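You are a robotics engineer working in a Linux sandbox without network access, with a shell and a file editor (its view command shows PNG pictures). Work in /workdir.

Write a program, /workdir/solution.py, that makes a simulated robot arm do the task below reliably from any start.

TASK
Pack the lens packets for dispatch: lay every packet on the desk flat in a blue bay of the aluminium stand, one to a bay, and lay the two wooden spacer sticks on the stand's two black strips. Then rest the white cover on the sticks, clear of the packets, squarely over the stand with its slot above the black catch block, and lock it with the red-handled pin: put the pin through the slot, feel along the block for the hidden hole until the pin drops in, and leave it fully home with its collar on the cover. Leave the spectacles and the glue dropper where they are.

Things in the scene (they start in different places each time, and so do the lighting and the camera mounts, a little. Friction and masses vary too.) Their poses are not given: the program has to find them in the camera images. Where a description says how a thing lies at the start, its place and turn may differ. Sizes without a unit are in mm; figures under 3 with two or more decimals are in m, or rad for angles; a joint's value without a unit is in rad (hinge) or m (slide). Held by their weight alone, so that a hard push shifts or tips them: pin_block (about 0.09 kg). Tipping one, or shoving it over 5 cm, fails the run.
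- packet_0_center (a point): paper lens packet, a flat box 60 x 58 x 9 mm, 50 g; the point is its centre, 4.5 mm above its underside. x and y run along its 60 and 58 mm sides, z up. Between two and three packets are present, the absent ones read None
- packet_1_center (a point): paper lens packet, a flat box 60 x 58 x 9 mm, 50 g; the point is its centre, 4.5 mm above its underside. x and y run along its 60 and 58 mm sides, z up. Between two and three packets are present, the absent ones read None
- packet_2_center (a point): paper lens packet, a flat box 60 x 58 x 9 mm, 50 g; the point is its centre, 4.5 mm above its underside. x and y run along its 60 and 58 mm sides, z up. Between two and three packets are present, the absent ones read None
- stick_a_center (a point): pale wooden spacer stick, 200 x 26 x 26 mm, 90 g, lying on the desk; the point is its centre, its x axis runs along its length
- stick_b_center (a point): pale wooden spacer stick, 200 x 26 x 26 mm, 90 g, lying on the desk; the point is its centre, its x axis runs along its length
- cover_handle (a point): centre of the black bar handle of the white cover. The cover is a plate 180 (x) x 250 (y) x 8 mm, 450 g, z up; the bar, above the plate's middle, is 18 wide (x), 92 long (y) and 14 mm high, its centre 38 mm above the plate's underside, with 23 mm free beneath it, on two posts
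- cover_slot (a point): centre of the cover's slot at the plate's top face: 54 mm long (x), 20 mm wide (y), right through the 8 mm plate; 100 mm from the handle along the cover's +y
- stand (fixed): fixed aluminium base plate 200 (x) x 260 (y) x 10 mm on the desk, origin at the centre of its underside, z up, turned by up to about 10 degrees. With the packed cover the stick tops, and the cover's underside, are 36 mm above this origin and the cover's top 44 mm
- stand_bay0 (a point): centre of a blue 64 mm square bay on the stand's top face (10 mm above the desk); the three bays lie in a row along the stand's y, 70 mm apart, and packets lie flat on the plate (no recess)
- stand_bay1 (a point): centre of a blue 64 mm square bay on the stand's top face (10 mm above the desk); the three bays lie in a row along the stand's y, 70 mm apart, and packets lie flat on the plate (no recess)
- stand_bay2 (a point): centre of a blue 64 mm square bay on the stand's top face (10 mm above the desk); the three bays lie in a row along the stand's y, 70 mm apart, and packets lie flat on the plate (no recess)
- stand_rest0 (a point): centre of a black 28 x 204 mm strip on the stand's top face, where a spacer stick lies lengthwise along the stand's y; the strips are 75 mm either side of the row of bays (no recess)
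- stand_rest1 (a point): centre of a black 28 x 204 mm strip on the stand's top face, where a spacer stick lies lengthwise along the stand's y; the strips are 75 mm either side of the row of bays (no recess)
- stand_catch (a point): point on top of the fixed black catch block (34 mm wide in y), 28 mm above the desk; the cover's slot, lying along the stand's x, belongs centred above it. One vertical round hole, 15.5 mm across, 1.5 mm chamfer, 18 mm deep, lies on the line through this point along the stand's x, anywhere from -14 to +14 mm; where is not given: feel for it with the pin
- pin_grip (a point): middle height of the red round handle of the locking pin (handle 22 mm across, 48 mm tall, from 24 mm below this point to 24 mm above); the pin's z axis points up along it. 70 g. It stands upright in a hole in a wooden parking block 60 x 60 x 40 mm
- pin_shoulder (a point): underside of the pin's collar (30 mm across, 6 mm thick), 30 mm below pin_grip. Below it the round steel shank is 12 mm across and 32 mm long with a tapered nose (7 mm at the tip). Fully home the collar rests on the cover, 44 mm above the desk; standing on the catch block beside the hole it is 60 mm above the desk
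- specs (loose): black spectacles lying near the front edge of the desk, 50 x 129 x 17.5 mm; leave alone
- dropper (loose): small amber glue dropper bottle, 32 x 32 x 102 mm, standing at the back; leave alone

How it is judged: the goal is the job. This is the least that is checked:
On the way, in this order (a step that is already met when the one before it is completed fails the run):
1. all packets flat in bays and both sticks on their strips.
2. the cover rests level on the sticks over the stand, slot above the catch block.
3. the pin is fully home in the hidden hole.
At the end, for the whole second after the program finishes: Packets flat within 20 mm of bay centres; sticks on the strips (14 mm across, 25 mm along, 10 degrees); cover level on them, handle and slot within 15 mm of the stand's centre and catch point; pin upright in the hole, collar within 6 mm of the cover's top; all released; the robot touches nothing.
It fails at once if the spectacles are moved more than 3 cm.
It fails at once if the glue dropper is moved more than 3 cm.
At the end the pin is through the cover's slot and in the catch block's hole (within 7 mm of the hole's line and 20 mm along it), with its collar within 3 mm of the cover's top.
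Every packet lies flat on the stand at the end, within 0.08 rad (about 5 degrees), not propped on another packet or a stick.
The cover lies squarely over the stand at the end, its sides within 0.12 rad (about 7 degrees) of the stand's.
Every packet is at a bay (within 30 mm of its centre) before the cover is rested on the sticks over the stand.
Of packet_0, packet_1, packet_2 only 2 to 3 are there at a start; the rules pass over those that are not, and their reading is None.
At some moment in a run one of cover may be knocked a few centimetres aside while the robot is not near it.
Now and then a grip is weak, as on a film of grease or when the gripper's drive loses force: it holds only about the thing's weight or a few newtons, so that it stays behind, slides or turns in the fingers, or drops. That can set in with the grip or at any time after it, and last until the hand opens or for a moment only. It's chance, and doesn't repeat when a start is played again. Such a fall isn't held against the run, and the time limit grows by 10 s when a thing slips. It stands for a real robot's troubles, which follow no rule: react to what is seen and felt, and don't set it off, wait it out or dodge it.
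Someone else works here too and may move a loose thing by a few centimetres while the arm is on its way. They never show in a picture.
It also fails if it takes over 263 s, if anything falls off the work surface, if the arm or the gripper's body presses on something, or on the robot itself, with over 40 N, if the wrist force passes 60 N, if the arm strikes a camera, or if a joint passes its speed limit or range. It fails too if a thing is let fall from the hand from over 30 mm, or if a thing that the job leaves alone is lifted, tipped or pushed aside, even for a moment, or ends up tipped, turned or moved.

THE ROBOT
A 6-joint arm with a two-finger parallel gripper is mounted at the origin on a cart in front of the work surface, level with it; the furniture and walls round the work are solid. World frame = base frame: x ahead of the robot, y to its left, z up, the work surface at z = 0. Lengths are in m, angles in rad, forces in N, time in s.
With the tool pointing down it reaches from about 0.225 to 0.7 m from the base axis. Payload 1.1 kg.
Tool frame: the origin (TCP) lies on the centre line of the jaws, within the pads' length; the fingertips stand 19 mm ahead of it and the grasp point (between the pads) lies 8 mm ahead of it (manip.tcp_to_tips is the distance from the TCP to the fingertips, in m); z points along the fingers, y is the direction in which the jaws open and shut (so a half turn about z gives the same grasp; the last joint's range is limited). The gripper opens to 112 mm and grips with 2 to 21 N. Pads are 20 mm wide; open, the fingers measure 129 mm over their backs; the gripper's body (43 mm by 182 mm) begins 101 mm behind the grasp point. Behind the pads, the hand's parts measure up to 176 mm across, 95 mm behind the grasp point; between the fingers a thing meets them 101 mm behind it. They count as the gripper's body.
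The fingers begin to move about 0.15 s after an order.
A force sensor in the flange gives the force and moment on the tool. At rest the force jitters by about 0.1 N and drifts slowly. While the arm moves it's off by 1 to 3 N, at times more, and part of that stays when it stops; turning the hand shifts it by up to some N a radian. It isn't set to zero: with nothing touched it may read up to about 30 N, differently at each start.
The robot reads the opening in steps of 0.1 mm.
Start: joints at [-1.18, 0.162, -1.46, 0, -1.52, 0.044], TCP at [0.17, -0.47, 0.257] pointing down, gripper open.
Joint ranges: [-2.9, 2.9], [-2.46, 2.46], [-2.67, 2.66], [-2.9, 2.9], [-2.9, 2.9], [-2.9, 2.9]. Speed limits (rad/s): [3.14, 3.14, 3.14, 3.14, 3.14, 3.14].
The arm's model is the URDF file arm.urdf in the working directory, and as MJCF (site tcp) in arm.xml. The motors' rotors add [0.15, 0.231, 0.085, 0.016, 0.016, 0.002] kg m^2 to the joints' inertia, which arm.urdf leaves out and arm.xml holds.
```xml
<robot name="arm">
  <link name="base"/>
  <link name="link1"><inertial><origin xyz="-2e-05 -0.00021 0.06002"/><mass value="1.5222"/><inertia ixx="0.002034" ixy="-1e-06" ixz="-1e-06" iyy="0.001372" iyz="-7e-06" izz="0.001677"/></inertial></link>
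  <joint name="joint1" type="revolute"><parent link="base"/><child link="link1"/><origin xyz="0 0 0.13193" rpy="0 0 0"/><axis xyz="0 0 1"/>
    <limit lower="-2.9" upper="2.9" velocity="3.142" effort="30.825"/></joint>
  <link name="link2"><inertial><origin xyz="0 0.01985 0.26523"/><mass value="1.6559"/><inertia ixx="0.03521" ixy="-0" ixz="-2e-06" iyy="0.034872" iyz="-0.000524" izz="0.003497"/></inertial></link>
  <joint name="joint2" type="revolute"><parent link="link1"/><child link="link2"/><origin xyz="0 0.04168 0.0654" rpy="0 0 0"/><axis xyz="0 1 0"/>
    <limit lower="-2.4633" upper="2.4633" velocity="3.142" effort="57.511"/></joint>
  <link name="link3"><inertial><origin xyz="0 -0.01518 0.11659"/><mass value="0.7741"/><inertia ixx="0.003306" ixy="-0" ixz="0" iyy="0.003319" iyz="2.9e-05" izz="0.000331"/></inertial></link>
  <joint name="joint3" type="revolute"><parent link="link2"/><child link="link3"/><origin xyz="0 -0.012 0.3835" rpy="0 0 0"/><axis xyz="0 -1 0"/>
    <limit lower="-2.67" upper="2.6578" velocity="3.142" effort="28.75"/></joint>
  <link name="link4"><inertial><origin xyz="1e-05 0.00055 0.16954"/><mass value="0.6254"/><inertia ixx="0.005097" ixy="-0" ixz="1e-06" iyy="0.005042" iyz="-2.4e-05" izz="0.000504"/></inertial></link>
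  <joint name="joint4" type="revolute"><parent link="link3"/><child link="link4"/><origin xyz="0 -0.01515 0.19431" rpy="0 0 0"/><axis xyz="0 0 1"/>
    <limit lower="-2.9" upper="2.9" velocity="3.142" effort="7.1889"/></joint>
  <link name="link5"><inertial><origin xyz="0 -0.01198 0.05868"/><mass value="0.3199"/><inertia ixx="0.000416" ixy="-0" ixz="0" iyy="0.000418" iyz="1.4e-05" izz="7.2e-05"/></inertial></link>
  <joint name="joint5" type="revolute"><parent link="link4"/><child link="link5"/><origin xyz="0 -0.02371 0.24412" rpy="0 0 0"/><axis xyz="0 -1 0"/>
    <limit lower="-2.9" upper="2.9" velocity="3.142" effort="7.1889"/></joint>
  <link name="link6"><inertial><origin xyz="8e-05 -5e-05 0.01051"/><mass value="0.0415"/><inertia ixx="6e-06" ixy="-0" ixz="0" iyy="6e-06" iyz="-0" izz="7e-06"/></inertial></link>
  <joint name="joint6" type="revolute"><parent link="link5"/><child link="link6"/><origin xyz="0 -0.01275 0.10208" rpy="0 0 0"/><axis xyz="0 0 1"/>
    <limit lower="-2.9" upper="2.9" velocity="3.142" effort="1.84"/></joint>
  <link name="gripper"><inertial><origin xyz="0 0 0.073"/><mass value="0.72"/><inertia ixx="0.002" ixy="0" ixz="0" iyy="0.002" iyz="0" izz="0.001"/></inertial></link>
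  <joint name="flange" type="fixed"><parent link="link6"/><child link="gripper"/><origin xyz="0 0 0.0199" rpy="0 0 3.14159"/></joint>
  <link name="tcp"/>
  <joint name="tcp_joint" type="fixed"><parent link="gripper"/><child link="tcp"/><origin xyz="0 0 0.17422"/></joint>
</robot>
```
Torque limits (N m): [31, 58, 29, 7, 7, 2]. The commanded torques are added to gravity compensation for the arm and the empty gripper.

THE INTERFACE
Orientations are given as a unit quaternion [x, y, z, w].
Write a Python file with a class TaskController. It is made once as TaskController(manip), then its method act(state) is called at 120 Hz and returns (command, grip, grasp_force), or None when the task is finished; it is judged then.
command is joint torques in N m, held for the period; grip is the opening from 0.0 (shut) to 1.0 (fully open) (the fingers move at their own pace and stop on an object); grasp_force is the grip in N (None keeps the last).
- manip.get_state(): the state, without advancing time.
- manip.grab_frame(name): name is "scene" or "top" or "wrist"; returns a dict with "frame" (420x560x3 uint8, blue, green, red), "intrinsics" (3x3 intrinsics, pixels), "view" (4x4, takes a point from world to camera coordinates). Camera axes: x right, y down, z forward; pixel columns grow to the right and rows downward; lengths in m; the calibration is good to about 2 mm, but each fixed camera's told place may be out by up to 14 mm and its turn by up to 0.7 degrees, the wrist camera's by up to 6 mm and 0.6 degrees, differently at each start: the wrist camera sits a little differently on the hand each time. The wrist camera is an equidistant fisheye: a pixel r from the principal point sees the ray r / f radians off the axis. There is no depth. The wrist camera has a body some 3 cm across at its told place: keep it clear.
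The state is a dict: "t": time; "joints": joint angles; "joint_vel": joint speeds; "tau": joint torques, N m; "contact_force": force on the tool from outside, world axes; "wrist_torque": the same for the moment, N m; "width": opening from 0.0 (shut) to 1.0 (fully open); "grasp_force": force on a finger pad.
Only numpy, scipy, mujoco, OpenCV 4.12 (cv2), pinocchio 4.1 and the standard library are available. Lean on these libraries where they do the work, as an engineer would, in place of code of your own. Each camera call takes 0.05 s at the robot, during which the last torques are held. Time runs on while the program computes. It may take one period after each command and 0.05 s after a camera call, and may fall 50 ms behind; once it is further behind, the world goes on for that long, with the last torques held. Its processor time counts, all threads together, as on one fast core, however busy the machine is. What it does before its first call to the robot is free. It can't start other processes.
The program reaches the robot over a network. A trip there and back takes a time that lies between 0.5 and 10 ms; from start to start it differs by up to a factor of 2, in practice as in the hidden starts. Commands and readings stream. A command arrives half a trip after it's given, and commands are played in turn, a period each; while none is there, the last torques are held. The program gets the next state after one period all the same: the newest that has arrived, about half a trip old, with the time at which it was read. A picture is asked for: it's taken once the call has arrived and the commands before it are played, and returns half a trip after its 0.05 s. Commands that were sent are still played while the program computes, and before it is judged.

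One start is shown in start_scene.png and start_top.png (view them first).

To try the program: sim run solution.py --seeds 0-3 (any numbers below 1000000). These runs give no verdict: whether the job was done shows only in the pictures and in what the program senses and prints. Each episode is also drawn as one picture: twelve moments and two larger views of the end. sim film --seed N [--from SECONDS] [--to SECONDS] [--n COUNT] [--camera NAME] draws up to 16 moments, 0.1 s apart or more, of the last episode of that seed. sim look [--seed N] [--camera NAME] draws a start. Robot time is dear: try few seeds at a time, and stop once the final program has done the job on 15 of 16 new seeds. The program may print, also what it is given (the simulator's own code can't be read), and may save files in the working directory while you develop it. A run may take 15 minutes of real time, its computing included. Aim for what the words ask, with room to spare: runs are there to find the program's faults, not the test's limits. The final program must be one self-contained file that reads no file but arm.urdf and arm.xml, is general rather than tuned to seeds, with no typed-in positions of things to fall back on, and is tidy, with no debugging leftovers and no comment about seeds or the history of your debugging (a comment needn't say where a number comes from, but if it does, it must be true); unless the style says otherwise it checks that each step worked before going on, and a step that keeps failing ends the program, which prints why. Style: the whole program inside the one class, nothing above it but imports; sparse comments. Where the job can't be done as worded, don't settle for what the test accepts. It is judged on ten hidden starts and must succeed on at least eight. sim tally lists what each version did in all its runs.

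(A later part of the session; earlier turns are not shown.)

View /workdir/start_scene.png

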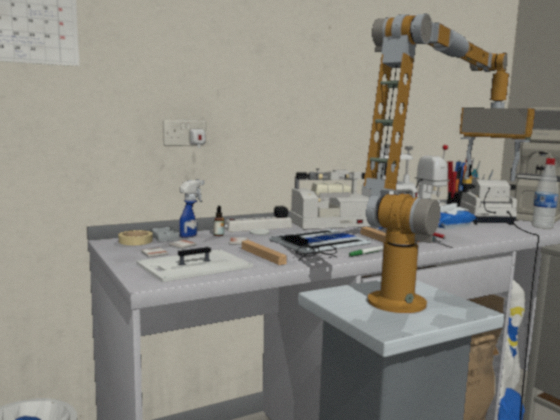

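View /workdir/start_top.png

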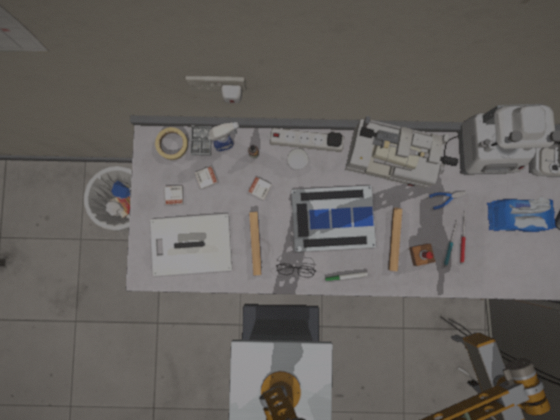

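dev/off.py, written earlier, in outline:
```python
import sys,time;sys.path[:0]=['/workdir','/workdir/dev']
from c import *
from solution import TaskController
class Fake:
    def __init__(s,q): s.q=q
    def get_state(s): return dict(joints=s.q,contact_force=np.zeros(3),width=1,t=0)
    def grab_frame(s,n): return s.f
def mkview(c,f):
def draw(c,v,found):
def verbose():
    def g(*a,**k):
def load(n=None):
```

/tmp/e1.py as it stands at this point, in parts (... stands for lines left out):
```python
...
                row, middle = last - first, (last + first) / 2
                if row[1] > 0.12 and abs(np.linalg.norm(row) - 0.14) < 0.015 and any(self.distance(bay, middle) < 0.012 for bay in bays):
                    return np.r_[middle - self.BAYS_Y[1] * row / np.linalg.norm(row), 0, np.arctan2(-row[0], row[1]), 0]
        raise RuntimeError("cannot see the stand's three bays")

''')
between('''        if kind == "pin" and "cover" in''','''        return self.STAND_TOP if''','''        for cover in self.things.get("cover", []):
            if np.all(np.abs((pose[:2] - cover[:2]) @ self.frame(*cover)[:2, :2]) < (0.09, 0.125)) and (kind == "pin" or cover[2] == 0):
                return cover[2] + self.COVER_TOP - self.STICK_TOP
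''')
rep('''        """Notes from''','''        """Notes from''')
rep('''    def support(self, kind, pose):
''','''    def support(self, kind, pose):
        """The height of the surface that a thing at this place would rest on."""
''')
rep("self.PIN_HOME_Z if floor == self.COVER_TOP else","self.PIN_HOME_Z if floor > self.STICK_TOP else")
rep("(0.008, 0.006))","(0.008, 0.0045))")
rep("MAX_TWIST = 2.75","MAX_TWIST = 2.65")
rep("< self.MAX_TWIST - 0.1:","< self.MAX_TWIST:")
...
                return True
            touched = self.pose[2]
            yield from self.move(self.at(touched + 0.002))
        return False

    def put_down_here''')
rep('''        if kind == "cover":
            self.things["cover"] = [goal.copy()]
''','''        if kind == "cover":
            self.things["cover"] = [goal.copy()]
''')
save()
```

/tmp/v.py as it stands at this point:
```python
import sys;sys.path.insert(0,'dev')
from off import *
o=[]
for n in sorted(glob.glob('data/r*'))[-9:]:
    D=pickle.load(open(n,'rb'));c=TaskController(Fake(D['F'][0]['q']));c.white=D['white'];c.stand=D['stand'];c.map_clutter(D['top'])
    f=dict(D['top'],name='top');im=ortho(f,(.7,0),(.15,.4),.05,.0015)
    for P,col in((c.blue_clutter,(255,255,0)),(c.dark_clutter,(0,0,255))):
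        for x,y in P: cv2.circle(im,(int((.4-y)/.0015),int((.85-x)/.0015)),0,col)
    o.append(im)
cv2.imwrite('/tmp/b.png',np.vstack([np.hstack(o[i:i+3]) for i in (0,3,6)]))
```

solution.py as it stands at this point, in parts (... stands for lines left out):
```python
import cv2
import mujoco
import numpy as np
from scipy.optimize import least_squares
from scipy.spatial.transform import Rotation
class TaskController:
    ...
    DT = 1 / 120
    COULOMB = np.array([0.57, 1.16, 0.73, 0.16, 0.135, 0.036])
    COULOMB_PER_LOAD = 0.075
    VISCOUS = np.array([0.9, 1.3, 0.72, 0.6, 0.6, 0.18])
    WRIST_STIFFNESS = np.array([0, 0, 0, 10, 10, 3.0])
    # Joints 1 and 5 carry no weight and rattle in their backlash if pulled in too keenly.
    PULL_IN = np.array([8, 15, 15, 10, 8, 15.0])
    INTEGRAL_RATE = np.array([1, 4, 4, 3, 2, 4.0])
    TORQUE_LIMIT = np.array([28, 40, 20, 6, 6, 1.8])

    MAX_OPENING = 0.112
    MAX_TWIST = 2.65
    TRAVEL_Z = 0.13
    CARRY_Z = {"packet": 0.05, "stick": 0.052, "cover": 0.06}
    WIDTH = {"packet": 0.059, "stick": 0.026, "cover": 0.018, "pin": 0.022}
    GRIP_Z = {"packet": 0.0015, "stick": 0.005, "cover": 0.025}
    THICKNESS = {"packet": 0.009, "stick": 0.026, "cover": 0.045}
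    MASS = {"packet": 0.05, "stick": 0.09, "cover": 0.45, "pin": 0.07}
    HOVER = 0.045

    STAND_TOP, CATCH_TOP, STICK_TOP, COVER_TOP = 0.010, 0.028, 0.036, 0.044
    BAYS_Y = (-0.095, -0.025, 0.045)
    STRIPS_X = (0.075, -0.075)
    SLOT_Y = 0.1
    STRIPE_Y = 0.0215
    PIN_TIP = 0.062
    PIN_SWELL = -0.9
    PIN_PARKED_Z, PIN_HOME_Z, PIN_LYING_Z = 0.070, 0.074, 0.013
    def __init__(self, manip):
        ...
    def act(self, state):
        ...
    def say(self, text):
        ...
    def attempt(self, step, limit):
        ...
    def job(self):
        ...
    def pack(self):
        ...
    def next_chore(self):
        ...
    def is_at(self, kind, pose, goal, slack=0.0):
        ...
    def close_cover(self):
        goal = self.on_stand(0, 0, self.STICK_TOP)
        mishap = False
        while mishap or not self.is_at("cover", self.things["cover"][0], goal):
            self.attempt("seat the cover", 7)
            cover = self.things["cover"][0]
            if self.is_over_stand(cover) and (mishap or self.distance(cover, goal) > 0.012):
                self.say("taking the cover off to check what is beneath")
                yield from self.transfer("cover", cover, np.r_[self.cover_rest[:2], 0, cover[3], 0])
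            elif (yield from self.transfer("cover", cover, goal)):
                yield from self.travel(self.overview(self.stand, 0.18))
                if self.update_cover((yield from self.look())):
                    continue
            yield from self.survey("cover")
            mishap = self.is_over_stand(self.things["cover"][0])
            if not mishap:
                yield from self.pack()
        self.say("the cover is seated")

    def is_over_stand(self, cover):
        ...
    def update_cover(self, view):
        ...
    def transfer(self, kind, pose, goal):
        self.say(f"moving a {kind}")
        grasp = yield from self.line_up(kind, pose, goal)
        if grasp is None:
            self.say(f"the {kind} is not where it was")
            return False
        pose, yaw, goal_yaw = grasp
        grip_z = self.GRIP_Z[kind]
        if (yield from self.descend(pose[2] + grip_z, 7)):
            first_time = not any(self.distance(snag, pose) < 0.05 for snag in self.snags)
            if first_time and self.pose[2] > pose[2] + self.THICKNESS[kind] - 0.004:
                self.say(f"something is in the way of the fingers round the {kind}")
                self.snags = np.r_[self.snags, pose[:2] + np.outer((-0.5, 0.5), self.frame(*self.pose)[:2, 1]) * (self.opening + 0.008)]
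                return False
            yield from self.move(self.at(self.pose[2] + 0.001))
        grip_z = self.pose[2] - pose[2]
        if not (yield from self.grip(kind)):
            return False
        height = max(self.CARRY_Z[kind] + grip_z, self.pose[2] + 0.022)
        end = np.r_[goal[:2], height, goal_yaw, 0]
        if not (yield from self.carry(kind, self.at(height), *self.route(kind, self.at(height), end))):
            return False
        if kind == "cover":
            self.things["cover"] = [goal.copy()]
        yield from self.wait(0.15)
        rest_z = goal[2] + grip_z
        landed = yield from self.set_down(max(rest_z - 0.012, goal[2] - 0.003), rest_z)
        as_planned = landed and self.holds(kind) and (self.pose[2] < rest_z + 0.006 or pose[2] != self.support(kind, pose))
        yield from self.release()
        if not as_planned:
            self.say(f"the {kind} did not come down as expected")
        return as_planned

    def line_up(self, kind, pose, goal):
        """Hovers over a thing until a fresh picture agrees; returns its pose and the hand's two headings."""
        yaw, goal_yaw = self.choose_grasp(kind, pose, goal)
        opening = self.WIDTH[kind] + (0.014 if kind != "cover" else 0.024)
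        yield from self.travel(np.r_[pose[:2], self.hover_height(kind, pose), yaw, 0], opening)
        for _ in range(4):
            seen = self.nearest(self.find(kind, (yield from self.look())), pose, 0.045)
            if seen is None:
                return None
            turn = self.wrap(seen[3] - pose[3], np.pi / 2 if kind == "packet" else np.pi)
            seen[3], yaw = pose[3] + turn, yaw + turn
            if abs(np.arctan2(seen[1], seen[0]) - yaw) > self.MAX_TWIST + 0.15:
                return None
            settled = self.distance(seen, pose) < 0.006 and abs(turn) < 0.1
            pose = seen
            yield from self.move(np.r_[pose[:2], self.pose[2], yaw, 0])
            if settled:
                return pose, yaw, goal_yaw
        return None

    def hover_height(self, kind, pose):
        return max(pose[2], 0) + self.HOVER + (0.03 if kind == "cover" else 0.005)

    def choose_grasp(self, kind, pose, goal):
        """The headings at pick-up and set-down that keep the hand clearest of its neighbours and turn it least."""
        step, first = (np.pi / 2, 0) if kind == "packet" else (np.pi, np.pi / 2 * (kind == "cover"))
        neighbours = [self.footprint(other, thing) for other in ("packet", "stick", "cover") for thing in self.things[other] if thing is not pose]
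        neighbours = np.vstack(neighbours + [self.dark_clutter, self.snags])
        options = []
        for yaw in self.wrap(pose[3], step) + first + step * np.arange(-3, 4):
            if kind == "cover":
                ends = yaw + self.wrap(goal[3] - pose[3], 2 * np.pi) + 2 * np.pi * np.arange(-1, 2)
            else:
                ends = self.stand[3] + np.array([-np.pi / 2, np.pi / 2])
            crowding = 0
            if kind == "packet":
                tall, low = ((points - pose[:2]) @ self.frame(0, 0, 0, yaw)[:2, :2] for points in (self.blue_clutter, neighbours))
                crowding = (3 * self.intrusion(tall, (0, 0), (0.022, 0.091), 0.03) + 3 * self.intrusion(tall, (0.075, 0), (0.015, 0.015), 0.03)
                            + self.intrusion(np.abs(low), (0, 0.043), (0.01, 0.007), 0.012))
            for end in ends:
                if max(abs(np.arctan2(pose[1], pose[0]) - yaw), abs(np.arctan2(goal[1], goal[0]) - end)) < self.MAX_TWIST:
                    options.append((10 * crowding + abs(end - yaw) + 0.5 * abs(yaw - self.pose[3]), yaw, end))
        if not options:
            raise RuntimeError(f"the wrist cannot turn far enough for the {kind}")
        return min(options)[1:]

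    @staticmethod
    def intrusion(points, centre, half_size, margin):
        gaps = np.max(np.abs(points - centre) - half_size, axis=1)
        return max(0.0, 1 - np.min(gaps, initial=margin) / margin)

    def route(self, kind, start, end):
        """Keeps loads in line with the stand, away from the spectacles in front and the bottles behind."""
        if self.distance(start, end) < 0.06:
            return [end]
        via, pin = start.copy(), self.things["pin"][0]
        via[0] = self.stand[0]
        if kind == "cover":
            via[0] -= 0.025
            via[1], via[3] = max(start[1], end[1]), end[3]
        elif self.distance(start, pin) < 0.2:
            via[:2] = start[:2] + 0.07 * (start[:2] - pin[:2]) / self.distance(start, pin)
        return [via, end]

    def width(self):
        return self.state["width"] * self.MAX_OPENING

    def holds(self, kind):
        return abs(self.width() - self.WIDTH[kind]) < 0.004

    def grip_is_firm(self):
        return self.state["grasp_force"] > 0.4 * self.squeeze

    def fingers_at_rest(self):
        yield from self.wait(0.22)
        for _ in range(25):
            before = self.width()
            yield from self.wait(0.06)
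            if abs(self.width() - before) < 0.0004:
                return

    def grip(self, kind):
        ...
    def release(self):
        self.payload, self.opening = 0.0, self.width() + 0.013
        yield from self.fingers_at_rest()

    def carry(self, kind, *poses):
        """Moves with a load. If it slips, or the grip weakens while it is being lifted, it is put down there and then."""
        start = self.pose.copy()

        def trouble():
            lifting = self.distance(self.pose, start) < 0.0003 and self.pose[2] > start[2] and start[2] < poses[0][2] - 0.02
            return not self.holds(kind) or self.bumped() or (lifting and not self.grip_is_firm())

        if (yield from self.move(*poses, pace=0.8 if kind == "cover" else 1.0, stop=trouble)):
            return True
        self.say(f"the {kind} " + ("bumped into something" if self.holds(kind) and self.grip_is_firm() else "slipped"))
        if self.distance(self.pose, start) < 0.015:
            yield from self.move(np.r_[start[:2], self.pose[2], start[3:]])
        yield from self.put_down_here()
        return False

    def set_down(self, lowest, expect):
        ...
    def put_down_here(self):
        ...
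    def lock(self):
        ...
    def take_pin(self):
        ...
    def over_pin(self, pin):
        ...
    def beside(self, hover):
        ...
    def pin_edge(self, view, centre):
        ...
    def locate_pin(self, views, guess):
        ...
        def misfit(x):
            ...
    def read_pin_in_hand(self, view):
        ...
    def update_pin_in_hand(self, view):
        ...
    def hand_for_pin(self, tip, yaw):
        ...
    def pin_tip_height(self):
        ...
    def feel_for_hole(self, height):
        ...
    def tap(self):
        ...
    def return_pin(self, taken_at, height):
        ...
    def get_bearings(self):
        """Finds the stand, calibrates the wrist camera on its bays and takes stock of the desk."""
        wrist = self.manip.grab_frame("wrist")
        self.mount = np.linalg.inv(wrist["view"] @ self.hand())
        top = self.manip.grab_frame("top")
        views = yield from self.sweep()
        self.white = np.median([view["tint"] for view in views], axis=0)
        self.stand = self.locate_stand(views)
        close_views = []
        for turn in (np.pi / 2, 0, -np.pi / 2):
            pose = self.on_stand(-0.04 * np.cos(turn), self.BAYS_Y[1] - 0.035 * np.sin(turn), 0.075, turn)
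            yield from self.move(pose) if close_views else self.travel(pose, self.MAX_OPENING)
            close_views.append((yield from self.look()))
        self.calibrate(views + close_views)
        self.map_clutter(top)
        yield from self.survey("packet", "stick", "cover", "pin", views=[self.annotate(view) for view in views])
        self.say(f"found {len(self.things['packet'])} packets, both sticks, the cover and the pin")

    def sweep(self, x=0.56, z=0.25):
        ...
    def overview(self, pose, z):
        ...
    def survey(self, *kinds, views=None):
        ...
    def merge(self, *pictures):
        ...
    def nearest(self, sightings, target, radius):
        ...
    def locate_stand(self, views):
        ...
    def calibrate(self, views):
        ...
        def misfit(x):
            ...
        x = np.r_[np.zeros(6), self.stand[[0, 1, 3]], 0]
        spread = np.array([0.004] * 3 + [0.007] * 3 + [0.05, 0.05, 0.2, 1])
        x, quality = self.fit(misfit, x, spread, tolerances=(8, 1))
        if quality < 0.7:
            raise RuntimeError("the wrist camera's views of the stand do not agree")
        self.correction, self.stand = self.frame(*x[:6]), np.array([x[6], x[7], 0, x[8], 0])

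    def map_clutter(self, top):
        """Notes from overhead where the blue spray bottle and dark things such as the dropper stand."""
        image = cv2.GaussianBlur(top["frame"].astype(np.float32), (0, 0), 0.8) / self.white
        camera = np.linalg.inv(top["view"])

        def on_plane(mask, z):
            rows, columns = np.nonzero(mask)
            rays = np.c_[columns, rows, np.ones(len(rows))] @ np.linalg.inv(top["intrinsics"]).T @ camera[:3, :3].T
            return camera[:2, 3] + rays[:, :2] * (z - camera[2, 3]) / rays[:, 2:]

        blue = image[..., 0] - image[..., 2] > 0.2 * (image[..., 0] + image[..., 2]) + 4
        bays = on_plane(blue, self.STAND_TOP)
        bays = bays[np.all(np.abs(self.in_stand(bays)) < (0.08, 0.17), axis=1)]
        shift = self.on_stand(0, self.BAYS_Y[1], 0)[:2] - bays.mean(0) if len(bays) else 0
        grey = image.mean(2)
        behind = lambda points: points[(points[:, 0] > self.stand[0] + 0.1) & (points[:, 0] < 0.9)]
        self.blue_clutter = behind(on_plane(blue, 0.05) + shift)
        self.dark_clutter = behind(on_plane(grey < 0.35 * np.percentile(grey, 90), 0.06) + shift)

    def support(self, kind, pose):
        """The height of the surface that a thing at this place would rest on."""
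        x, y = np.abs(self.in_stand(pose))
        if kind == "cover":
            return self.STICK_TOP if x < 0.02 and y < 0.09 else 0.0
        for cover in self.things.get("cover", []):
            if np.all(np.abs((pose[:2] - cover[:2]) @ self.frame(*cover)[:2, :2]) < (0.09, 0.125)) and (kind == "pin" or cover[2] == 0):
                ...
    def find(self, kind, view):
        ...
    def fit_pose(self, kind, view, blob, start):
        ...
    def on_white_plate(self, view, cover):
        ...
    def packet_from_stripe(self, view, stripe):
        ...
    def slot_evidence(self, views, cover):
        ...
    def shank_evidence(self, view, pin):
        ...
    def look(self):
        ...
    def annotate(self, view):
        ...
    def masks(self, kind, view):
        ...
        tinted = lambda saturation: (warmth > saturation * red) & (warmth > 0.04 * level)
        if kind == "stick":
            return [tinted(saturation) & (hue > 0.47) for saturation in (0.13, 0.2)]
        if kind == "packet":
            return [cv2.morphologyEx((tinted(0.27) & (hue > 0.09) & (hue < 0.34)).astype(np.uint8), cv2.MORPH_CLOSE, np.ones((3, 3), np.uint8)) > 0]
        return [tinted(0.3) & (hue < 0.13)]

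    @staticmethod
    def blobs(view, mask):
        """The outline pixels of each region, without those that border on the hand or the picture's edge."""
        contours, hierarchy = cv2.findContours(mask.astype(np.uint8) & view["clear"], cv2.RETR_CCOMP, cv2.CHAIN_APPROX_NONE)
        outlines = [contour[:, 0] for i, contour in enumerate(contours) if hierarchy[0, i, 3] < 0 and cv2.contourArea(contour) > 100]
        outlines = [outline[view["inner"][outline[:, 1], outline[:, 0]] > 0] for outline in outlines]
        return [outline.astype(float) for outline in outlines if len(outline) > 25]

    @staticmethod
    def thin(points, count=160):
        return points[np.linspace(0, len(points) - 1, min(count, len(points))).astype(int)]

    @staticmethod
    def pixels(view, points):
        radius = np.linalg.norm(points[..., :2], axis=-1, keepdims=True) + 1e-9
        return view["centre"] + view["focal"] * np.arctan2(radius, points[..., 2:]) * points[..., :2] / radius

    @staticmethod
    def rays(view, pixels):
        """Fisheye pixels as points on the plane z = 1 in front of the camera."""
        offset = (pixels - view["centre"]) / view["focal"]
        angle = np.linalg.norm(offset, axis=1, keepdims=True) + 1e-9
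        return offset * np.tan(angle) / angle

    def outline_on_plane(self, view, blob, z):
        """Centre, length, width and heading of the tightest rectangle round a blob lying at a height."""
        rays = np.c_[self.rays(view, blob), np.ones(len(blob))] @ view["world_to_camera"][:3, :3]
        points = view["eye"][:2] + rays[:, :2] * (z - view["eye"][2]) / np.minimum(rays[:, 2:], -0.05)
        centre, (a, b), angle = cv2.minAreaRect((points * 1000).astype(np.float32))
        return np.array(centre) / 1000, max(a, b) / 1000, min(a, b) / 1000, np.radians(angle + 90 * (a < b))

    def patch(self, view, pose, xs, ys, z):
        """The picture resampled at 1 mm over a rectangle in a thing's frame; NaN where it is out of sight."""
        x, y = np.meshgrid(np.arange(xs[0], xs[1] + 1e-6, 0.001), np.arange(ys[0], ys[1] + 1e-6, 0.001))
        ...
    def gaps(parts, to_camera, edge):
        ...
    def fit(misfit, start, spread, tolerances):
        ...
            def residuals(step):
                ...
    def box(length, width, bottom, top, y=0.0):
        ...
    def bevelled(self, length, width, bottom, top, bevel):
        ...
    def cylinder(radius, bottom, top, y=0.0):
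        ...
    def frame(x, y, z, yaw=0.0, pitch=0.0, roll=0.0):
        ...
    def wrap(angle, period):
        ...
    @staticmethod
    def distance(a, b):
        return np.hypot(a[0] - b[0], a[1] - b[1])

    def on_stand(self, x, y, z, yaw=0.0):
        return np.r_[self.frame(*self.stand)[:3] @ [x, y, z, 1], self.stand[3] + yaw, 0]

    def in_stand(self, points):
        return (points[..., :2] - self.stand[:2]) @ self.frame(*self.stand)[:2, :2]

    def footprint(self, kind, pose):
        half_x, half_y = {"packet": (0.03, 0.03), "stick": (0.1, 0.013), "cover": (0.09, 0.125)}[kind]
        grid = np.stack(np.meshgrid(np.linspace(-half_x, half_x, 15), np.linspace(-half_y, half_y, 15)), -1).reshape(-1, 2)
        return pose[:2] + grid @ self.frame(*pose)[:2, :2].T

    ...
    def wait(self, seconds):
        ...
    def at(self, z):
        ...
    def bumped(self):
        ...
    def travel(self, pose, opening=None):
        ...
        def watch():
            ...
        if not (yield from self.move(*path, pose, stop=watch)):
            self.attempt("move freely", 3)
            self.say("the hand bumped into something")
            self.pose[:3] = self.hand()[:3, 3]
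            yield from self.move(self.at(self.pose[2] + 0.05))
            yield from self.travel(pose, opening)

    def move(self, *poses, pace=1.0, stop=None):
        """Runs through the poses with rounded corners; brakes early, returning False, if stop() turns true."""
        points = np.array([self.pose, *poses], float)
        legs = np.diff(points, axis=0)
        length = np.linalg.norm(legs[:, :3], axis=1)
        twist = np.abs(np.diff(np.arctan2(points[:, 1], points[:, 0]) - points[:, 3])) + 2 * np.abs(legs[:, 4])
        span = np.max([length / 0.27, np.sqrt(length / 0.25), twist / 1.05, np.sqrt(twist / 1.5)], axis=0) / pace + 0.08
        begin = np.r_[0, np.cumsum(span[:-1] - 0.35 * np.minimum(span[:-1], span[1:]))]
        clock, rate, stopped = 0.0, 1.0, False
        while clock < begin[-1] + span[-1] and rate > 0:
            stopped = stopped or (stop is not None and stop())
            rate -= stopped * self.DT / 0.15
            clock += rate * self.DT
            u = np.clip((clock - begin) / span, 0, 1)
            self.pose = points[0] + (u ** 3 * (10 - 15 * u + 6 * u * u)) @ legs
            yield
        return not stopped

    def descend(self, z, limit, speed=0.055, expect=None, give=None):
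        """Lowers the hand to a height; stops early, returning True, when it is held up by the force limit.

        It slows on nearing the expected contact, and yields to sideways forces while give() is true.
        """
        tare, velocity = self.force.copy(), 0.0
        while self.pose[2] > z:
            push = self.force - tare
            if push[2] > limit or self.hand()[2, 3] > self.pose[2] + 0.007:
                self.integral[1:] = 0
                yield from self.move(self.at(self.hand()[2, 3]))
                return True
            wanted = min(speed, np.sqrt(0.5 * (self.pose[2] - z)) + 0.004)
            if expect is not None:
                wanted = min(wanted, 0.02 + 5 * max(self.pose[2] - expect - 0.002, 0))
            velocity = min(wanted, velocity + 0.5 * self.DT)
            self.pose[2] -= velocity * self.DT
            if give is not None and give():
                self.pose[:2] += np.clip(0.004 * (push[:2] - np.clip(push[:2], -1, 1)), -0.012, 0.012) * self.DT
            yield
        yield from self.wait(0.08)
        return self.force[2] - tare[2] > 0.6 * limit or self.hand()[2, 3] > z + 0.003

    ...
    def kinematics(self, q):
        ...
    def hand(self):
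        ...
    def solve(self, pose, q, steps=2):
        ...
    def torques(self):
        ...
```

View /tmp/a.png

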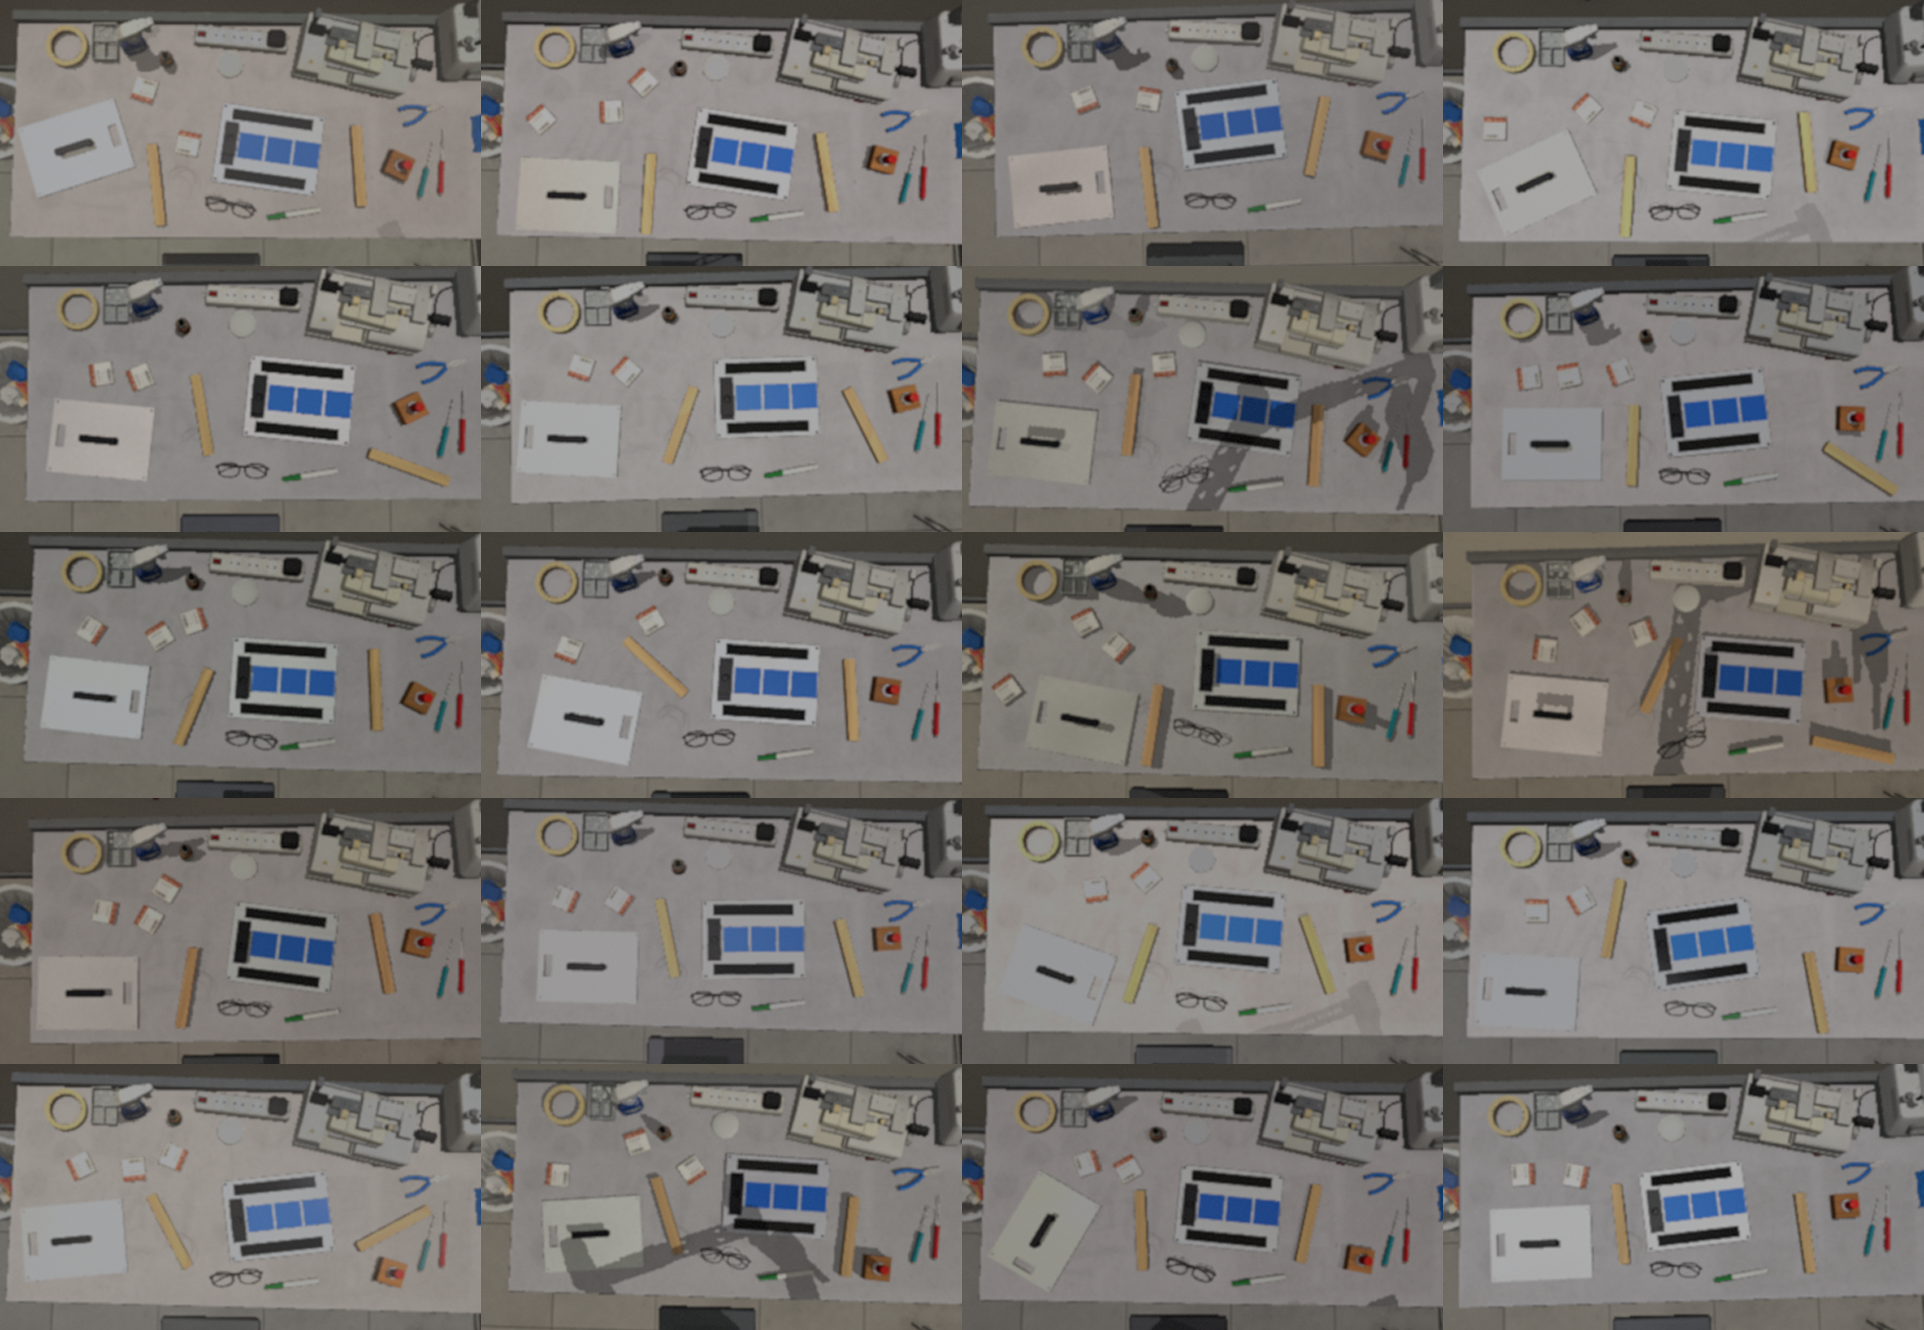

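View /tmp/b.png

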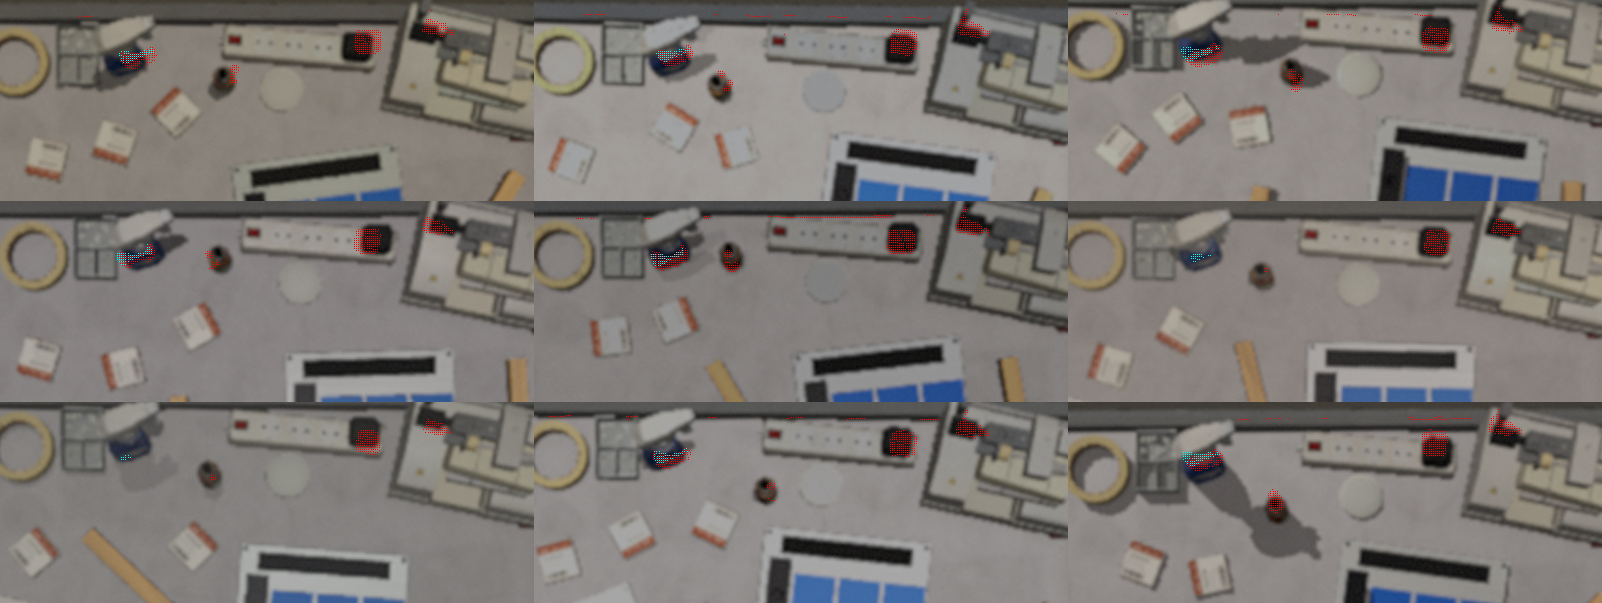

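```bash
cd /workdir; cat > /tmp/e1.py <<'EOF'
exec(open('/tmp/e.py').read())
between("    @staticmethod\n    def intrusion","    def width(self)",'''    @staticmethod
    def clearance(points, hands, boxes):
        """For each hand pose, the gap between the points and boxes (x, y, half x, half y) mirrored about the jaws' middle."""
        hands = np.atleast_2d(hands)
        offset = points[None] - hands[:, None, :2]
        cos, sin = np.cos(hands[:, 3:4]), np.sin(hands[:, 3:4])
        x, y = cos * offset[..., 0] + sin * offset[..., 1], np.abs(cos * offset[..., 1] - sin * offset[..., 0])
        gaps = [np.maximum(np.abs(x - box[0]) - box[2], np.abs(y - box[1]) - box[3]).min(1, initial=1) for box in boxes]
        return np.min(gaps, axis=0)

    def posts(self):
        """Points on the things that stand higher than a carried load."""
        return np.vstack([self.dark_clutter, self.blue_clutter, self.things["pin"][0][:2] + self.cylinder(0.018, 0, 0)[::4, :2]])

    def route(self, kind, end):
        """A low path that clears what stands up and keeps in line with the stand; failing that, one over the top."""
        half = np.array(self.HALF_SIZE[kind])[::-1 if kind == "cover" else 1]
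        outline = [(0, 0, *half), (0, 0, 0.012, self.WIDTH[kind] / 2 + 0.022)]
        posts, start = self.posts(), self.at(end[2])
        options = []
        for x in (start[0], *(self.stand[0] + np.array([-0.09, -0.045, 0, 0.045]))):
            for progress in (0, 0.25, 0.5, 0.75):
                for turn in (0, 0.5, 1):
                    via = np.r_[x, start[1] + progress * (end[1] - start[1]), end[2], start[3] + turn * (end[3] - start[3]), 0]
                    duration, path = self.blend([start, via, end])
                    hands = path(np.linspace(0, duration, 40)[:, None])
                    # The spectacles lie in front of the stand's band of the desk, and machines behind it.
                    depth = np.abs(np.c_[np.cos(hands[:, 3]), np.sin(hands[:, 3])]) @ half
                    ahead = hands[:, 0] - self.stand[0]
                    astray = np.maximum(depth - ahead - 0.11, 0) + 3 * np.maximum(depth + ahead - 0.11, 0)
                    low, high = (max(min(0.025, gaps[0], gaps[-1]) - gaps.min(), 0) / 0.005 for gaps in
                                 (self.clearance(posts, hands, outline), self.clearance(self.blue_clutter, hands, outline + self.HAND_BODY)))
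                    cost = duration * (1 + 20 * astray.mean()) + 3 * high
                    options += [(cost + 3 * low, 0.0, via), (cost + 4, self.OVER_THE_TOP - self.CARRY_Z[kind], via)]
        _, extra, via = min(options, key=lambda option: option[0])
        poses = [start, end] if self.distance(start, end) < 0.06 else [start, via, end]
        return [pose + [0, 0, extra, 0, 0] for pose in poses]

''')
between("                tall, low = (","            for end in ends",'''                hand = np.r_[pose[:3], yaw, 0]
                for weight, margin, points, boxes in ((3, 0.03, self.blue_clutter, self.HAND_BODY),
                                                      (2, 0.015, self.posts(), [(0, 0.047, 0.011, 0.012)]),
                                                      (1, 0.012, neighbours, [(0, 0.041, 0.01, 0.005)])):
                    crowding += weight * max(1 - self.clearance(points, hand, boxes)[0] / margin, 0)
''')
rep("neighbours + [self.dark_clutter, self.snags]","neighbours + [self.snags]")
rep("self.carry(kind, self.at(height), *self.route(kind, self.at(height), end))","self.carry(kind, *self.route(kind, end))")
rep('''        pose, yaw, goal_yaw = grasp
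''','''        pose, yaw, goal_yaw = grasp
        shift = self.stick_shift() if kind == "stick" else 0.0
        if shift:
            yield from self.move(self.pose + np.r_[shift * np.cos(yaw), shift * np.sin(yaw), 0, 0, 0])
''')
rep("end = np.r_[goal[:2], height, goal_yaw, 0]","end = np.r_[goal[0] + shift * np.cos(goal_yaw), goal[1] + shift * np.sin(goal_yaw), height, goal_yaw, 0]")
rep('''        if kind == "cover":
            self.things["cover"] = [goal.copy()]
''','''        if kind == "cover":
            self.things["cover"] = [goal.copy()]
''')
rep('''    def hover_height(self, kind, pose):
        return max(pose[2], 0) + self.HOVER + (0.03 if kind == "cover" else 0.005)
''','''    def stick_shift(self):
        """How far from a stick's middle to take it so that the fingers miss the pin's parking block."""
        block = self.things["pin"][0][:2] + self.cylinder(0.042, 0, 0)[::2, :2]
        room = lambda shift: self.clearance(block, self.pose, [(shift, 0, 0.01, 0.032)])[0]
        return max((0.0, -0.025, 0.025, -0.045, 0.045), key=lambda shift: min(room(shift), 0.002) - 0.02 * abs(shift))
''')
rep("self.hover_height(kind, pose)","pose[2] + self.HOVER[kind]")
rep("    HOVER = 0.045\n",'''    HOVER = {"packet": 0.05, "stick": 0.05, "cover": 0.075}
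    HALF_SIZE = {"packet": (0.03, 0.03), "stick": (0.1, 0.013), "cover": (0.09, 0.125)}
''')
rep('''{"packet": (0.03, 0.03), "stick": (0.1, 0.013), "cover": (0.09, 0.125)}[kind]''','self.HALF_SIZE[kind]')
rep("    TRAVEL_Z = 0.13\n","    HAND_BODY = [(0, 0, 0.022, 0.091), (0.075, 0, 0.015, 0.015)]\n    TRAVEL_Z = 0.13\n    OVER_THE_TOP = 0.12\n")
rep('{"packet": 0.05, "stick": 0.052, "cover": 0.06}','{"packet": 0.054, "stick": 0.054, "cover": 0.06}')
rep('''(0.014 if kind != "cover" else 0.024)''','''{"packet": 0.013, "stick": 0.012, "cover": 0.024}[kind]''')
rep('''np.r_[self.cover_rest[:2], 0, cover[3], 0])''','''rest)''')
rep('''to check what is beneath")
''','''to check what is beneath")
                rest = np.r_[self.cover_rest[:2], 0, cover[3] + self.wrap(self.cover_rest[3] - cover[3], np.pi), 0]
''')
between("        def trouble():","        if self.distance(self.pose, start) < 0.015",'''        troubles = []

        def trouble():
            lifting = self.distance(self.pose, start) < 0.0003 and start[2] < min(self.pose[2], poses[0][2] - 0.02)
            checks = {"slipped": not self.holds(kind), "bumped into something": self.bumped(),
                      "is held too weakly to lift": lifting and not self.grip_is_firm()}
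            troubles.extend(name for name, found in checks.items() if found)
            return bool(troubles)

        if (yield from self.move(*poses, pace=0.8 if kind == "cover" else 1.0, stop=trouble)):
            return True
        self.say(f"the {kind} {troubles[0]}")
''')
rep('''        start = self.pose.copy()

        troubles = []
''','''        start, troubles = self.pose.copy(), []
''')
between("    def move(self","    def descend",'''    @staticmethod
    def blend(poses, pace=1.0):
        """Overlapping minimum-jerk legs through the poses: their duration, and the pose as a function of time."""
        poses = np.array(poses, float)
        legs = np.diff(poses, axis=0)
        length = np.linalg.norm(legs[:, :3], axis=1)
        twist = np.abs(np.diff(np.arctan2(poses[:, 1], poses[:, 0]) - poses[:, 3])) + 3 * np.abs(legs[:, 4])
        span = np.max([length / 0.27, np.sqrt(length / 0.25), twist / 1.05, np.sqrt(twist / 1.5)], axis=0) / pace + 0.08
        begin = np.r_[0, np.cumsum(span[:-1] - 0.35 * np.minimum(span[:-1], span[1:]))]

        def path(clock):
            u = np.clip((clock - begin) / span, 0, 1)
            return poses[0] + (u ** 3 * (10 - 15 * u + 6 * u * u)) @ legs

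        return begin[-1] + span[-1], path

    def move(self, *poses, pace=1.0, stop=None):
        """Runs through the poses; brakes early, returning False, if stop() turns true."""
        duration, path = self.blend([self.pose, *poses], pace)
        clock, rate, stopped = 0.0, 1.0, False
        while clock < duration and rate > 0:
            stopped = stopped or (stop is not None and stop())
            rate -= stopped * self.DT / 0.15
            clock += rate * self.DT
            self.pose = path(clock)
            yield
        return not stopped

''')
between("    def map_clutter","    def support",'''    def map_clutter(self, top):
        """Notes from overhead where the blue spray bottle and dark things such as the dropper stand, behind the stand."""
        image = cv2.GaussianBlur(top["frame"].astype(np.float32), (0, 0), 0.8) / self.white
        blue, green, red = image.reshape(-1, 3).T
        camera = np.linalg.inv(top["view"])
        rows, columns = np.indices(image.shape[:2]).reshape(2, -1)
        rays = np.c_[columns, rows, np.ones(len(rows))] @ np.linalg.inv(top["intrinsics"]).T @ camera[:3, :3].T
        on_plane = lambda z: camera[:2, 3] + rays[:, :2] * (z - camera[2, 3]) / rays[:, 2:]
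        is_blue = blue - red > 0.1 * (blue + red) + 3
        # The bays show how far the overhead camera's told pose is out.
        bays = on_plane(self.STAND_TOP)[is_blue]
        bays = bays[np.all(np.abs(self.in_stand(bays)) < (0.08, 0.17), axis=1)]
        points = on_plane(0.05) + (self.on_stand(0, self.BAYS_Y[1], 0)[:2] - bays.mean(0) if len(bays) else 0)
        behind = (points[:, 0] > self.stand[0] + 0.08) & (np.linalg.norm(points, axis=1) < 0.83) & (np.abs(points[:, 1]) < 0.5)
        points, is_blue, shade, warmth = points[behind], is_blue[behind], green[behind] / np.median(green[behind]), 1 - blue[behind] / red[behind]
        is_dark = (shade < 0.4) | ((shade < 0.6) & (warmth > 0.15))
        for pose, half in [(self.stand, (0.1, 0.13))] + [(pose, self.HALF_SIZE[kind]) for kind in self.HALF_SIZE for pose in self.things[kind]]:
            is_dark &= self.clearance(points, pose, [(0, 0, *half)], each=True) > 0.015
        self.blue_clutter, self.dark_clutter = (np.unique(np.round(points[mask] / 0.007), axis=0) * 0.007 for mask in (is_blue, is_dark))

''')
rep('''            is_dark &= self.clearance(points, pose, [(0, 0, *half)], each=True) > 0.015
''','''            is_dark &= np.any(np.abs(self.relative(points, pose)) > np.add(half, 0.015), axis=1)
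''')
rep('''    def in_stand(self, points):
        return (points[..., :2] - self.stand[:2]) @ self.frame(*self.stand)[:2, :2]
''','''    def relative(self, points, pose):
        return (points[..., :2] - pose[:2]) @ self.frame(*pose)[:2, :2]

    def in_stand(self, points):
        return self.relative(points, self.stand)
''')
rep("np.abs((pose[:2] - cover[:2]) @ self.frame(*cover)[:2, :2]) < (0.09, 0.125)",'np.abs(self.relative(pose, cover)) < self.HALF_SIZE["cover"]')
rep('''        self.map_clutter(top)
''','')
rep('''for view in views])
        self.say(f"found''','''for view in views])
        self.map_clutter(top)
        self.say(f"found''')
save()
EOF
python /tmp/e1.py; cat > /tmp/v.py <<'EOF'
import sys;sys.path.insert(0,'dev')
from off import *
o=[]
for n in sorted(glob.glob('data/r*'))[-9:]:
    c,V,D=load(n)
    try: next(c.survey('packet','stick','cover','pin',views=V[:4]))
    except StopIteration: pass
    t=time.time();c.map_clutter(D['top']);print('map',time.time()-t,len(c.dark_clutter),len(c.blue_clutter))
    f=dict(D['top'],name='top');im=ortho(f,(.55,0),(.3,.55),.03,.0017);px=lambda p:(int((.55-p[1])/.0017),int((.85-p[0])/.0017))
    for P,col in((c.blue_clutter,(255,255,0)),(c.dark_clutter,(0,0,255))):
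        for p in P: cv2.circle(im,px(p),1,col)
    while 1:
        ch=c.next_chore();kind,i,goal=ch or ('cover',0,c.on_stand(0,0,.036));p=c.things[kind][i]
        yaw,gy=c.choose_grasp(kind,p,goal);c.pose=np.r_[p[:2],0,yaw,0];t=time.time();R=c.route(kind,np.r_[goal[:2],.06,gy,0]);print(' ',kind,R[0][2].round(3),'%.0f ms'%((time.time()-t)*1e3),c.stick_shift() if kind=='stick' else '',end=';')
        T,path=c.blend(R);H=path(np.linspace(0,T,12)[:,None]);h=np.array(c.HALF_SIZE[kind])[::-1 if kind=='cover' else 1]
        if kind=='packet':
            cv2.polylines(im,[np.array([px(a) for a in H])],False,(255,255,255));d=c.frame(*c.pose)[:2,1]*.05;cv2.line(im,px(p[:2]-d),px(p[:2]+d),(255,0,255),2)
        else:
          for a in H: cv2.polylines(im,[np.array([px(a[:2]+c.frame(*a)[:2,:2]@(h*s)) for s in((1,1),(1,-1),(-1,-1),(-1,1))])],True,(0,255,0) if kind=='stick' else (0,200,255))
        c.things[kind][i]=goal;c.pose=np.r_[goal[:3],gy,0]
        if not ch: break
    print();o.append(im)
cv2.imwrite('/tmp/b.png',np.vstack([np.hstack(o[i:i+3]) for i in (0,3,6)]))
EOF
python /tmp/v.py
```

View /tmp/b.png

```text
map 0.8353703022003174 131 62
  packet 0.06 34 ms ;  packet 0.06 29 ms ;  packet 0.06 29 ms ;  stick 0.06 30 ms 0.0;  stick 0.06 29 ms 0.0;  cover 0.06 31 ms ;
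map 0.04518318176269531 132 36
  packet 0.06 24 ms ;  packet 0.06 24 ms ;  packet 0.06 24 ms ;  stick 0.06 35 ms 0.0;  stick 0.06 26 ms 0.0;  cover 0.06 24 ms ;
map 0.12495064735412598 141 39
  packet 0.06 42 ms ;  packet 0.06 35 ms ;  packet 0.06 45 ms ;  stick 0.06 55 ms 0.0;  stick 0.06 41 ms 0.0;  cover 0.06 47 ms ;
map 0.193162202835083 102 61
  packet 0.06 42 ms ;  packet 0.06 45 ms ;  packet 0.06 55 ms ;  stick 0.06 47 ms 0.0;  stick 0.06 40 ms 0.0;  cover 0.06 34 ms ;
map 0.1037900447845459 142 53
  packet 0.06 32 ms ;  packet 0.06 32 ms ;  stick 0.06 37 ms 0.0;  stick 0.06 32 ms 0.0;  cover 0.06 35 ms ;
map 0.05256152153015137 75 40
  packet 0.06 24 ms ;  packet 0.06 23 ms ;  stick 0.06 31 ms 0.0;  stick 0.06 39 ms 0.0;  cover 0.06 34 ms ;
map 0.037734270095825195 80 50
  packet 0.06 30 ms ;  packet 0.06 31 ms ;  stick 0.06 35 ms 0.0;  stick 0.126 36 ms 0.0;  cover 0.06 34 ms ;
map 0.08029484748840332 122 31
  packet 0.06 44 ms ;  packet 0.06 30 ms ;  packet 0.06 36 ms ;  stick 0.06 37 ms 0.0;  stick 0.06 36 ms 0.0;  cover 0.06 31 ms ;
map 0.05733227729797363 153 36
  packet 0.06 32 ms ;  packet 0.06 31 ms ;  stick 0.06 53 ms 0.0;  stick 0.06 32 ms 0.0;  cover 0.06 34 ms ;
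```

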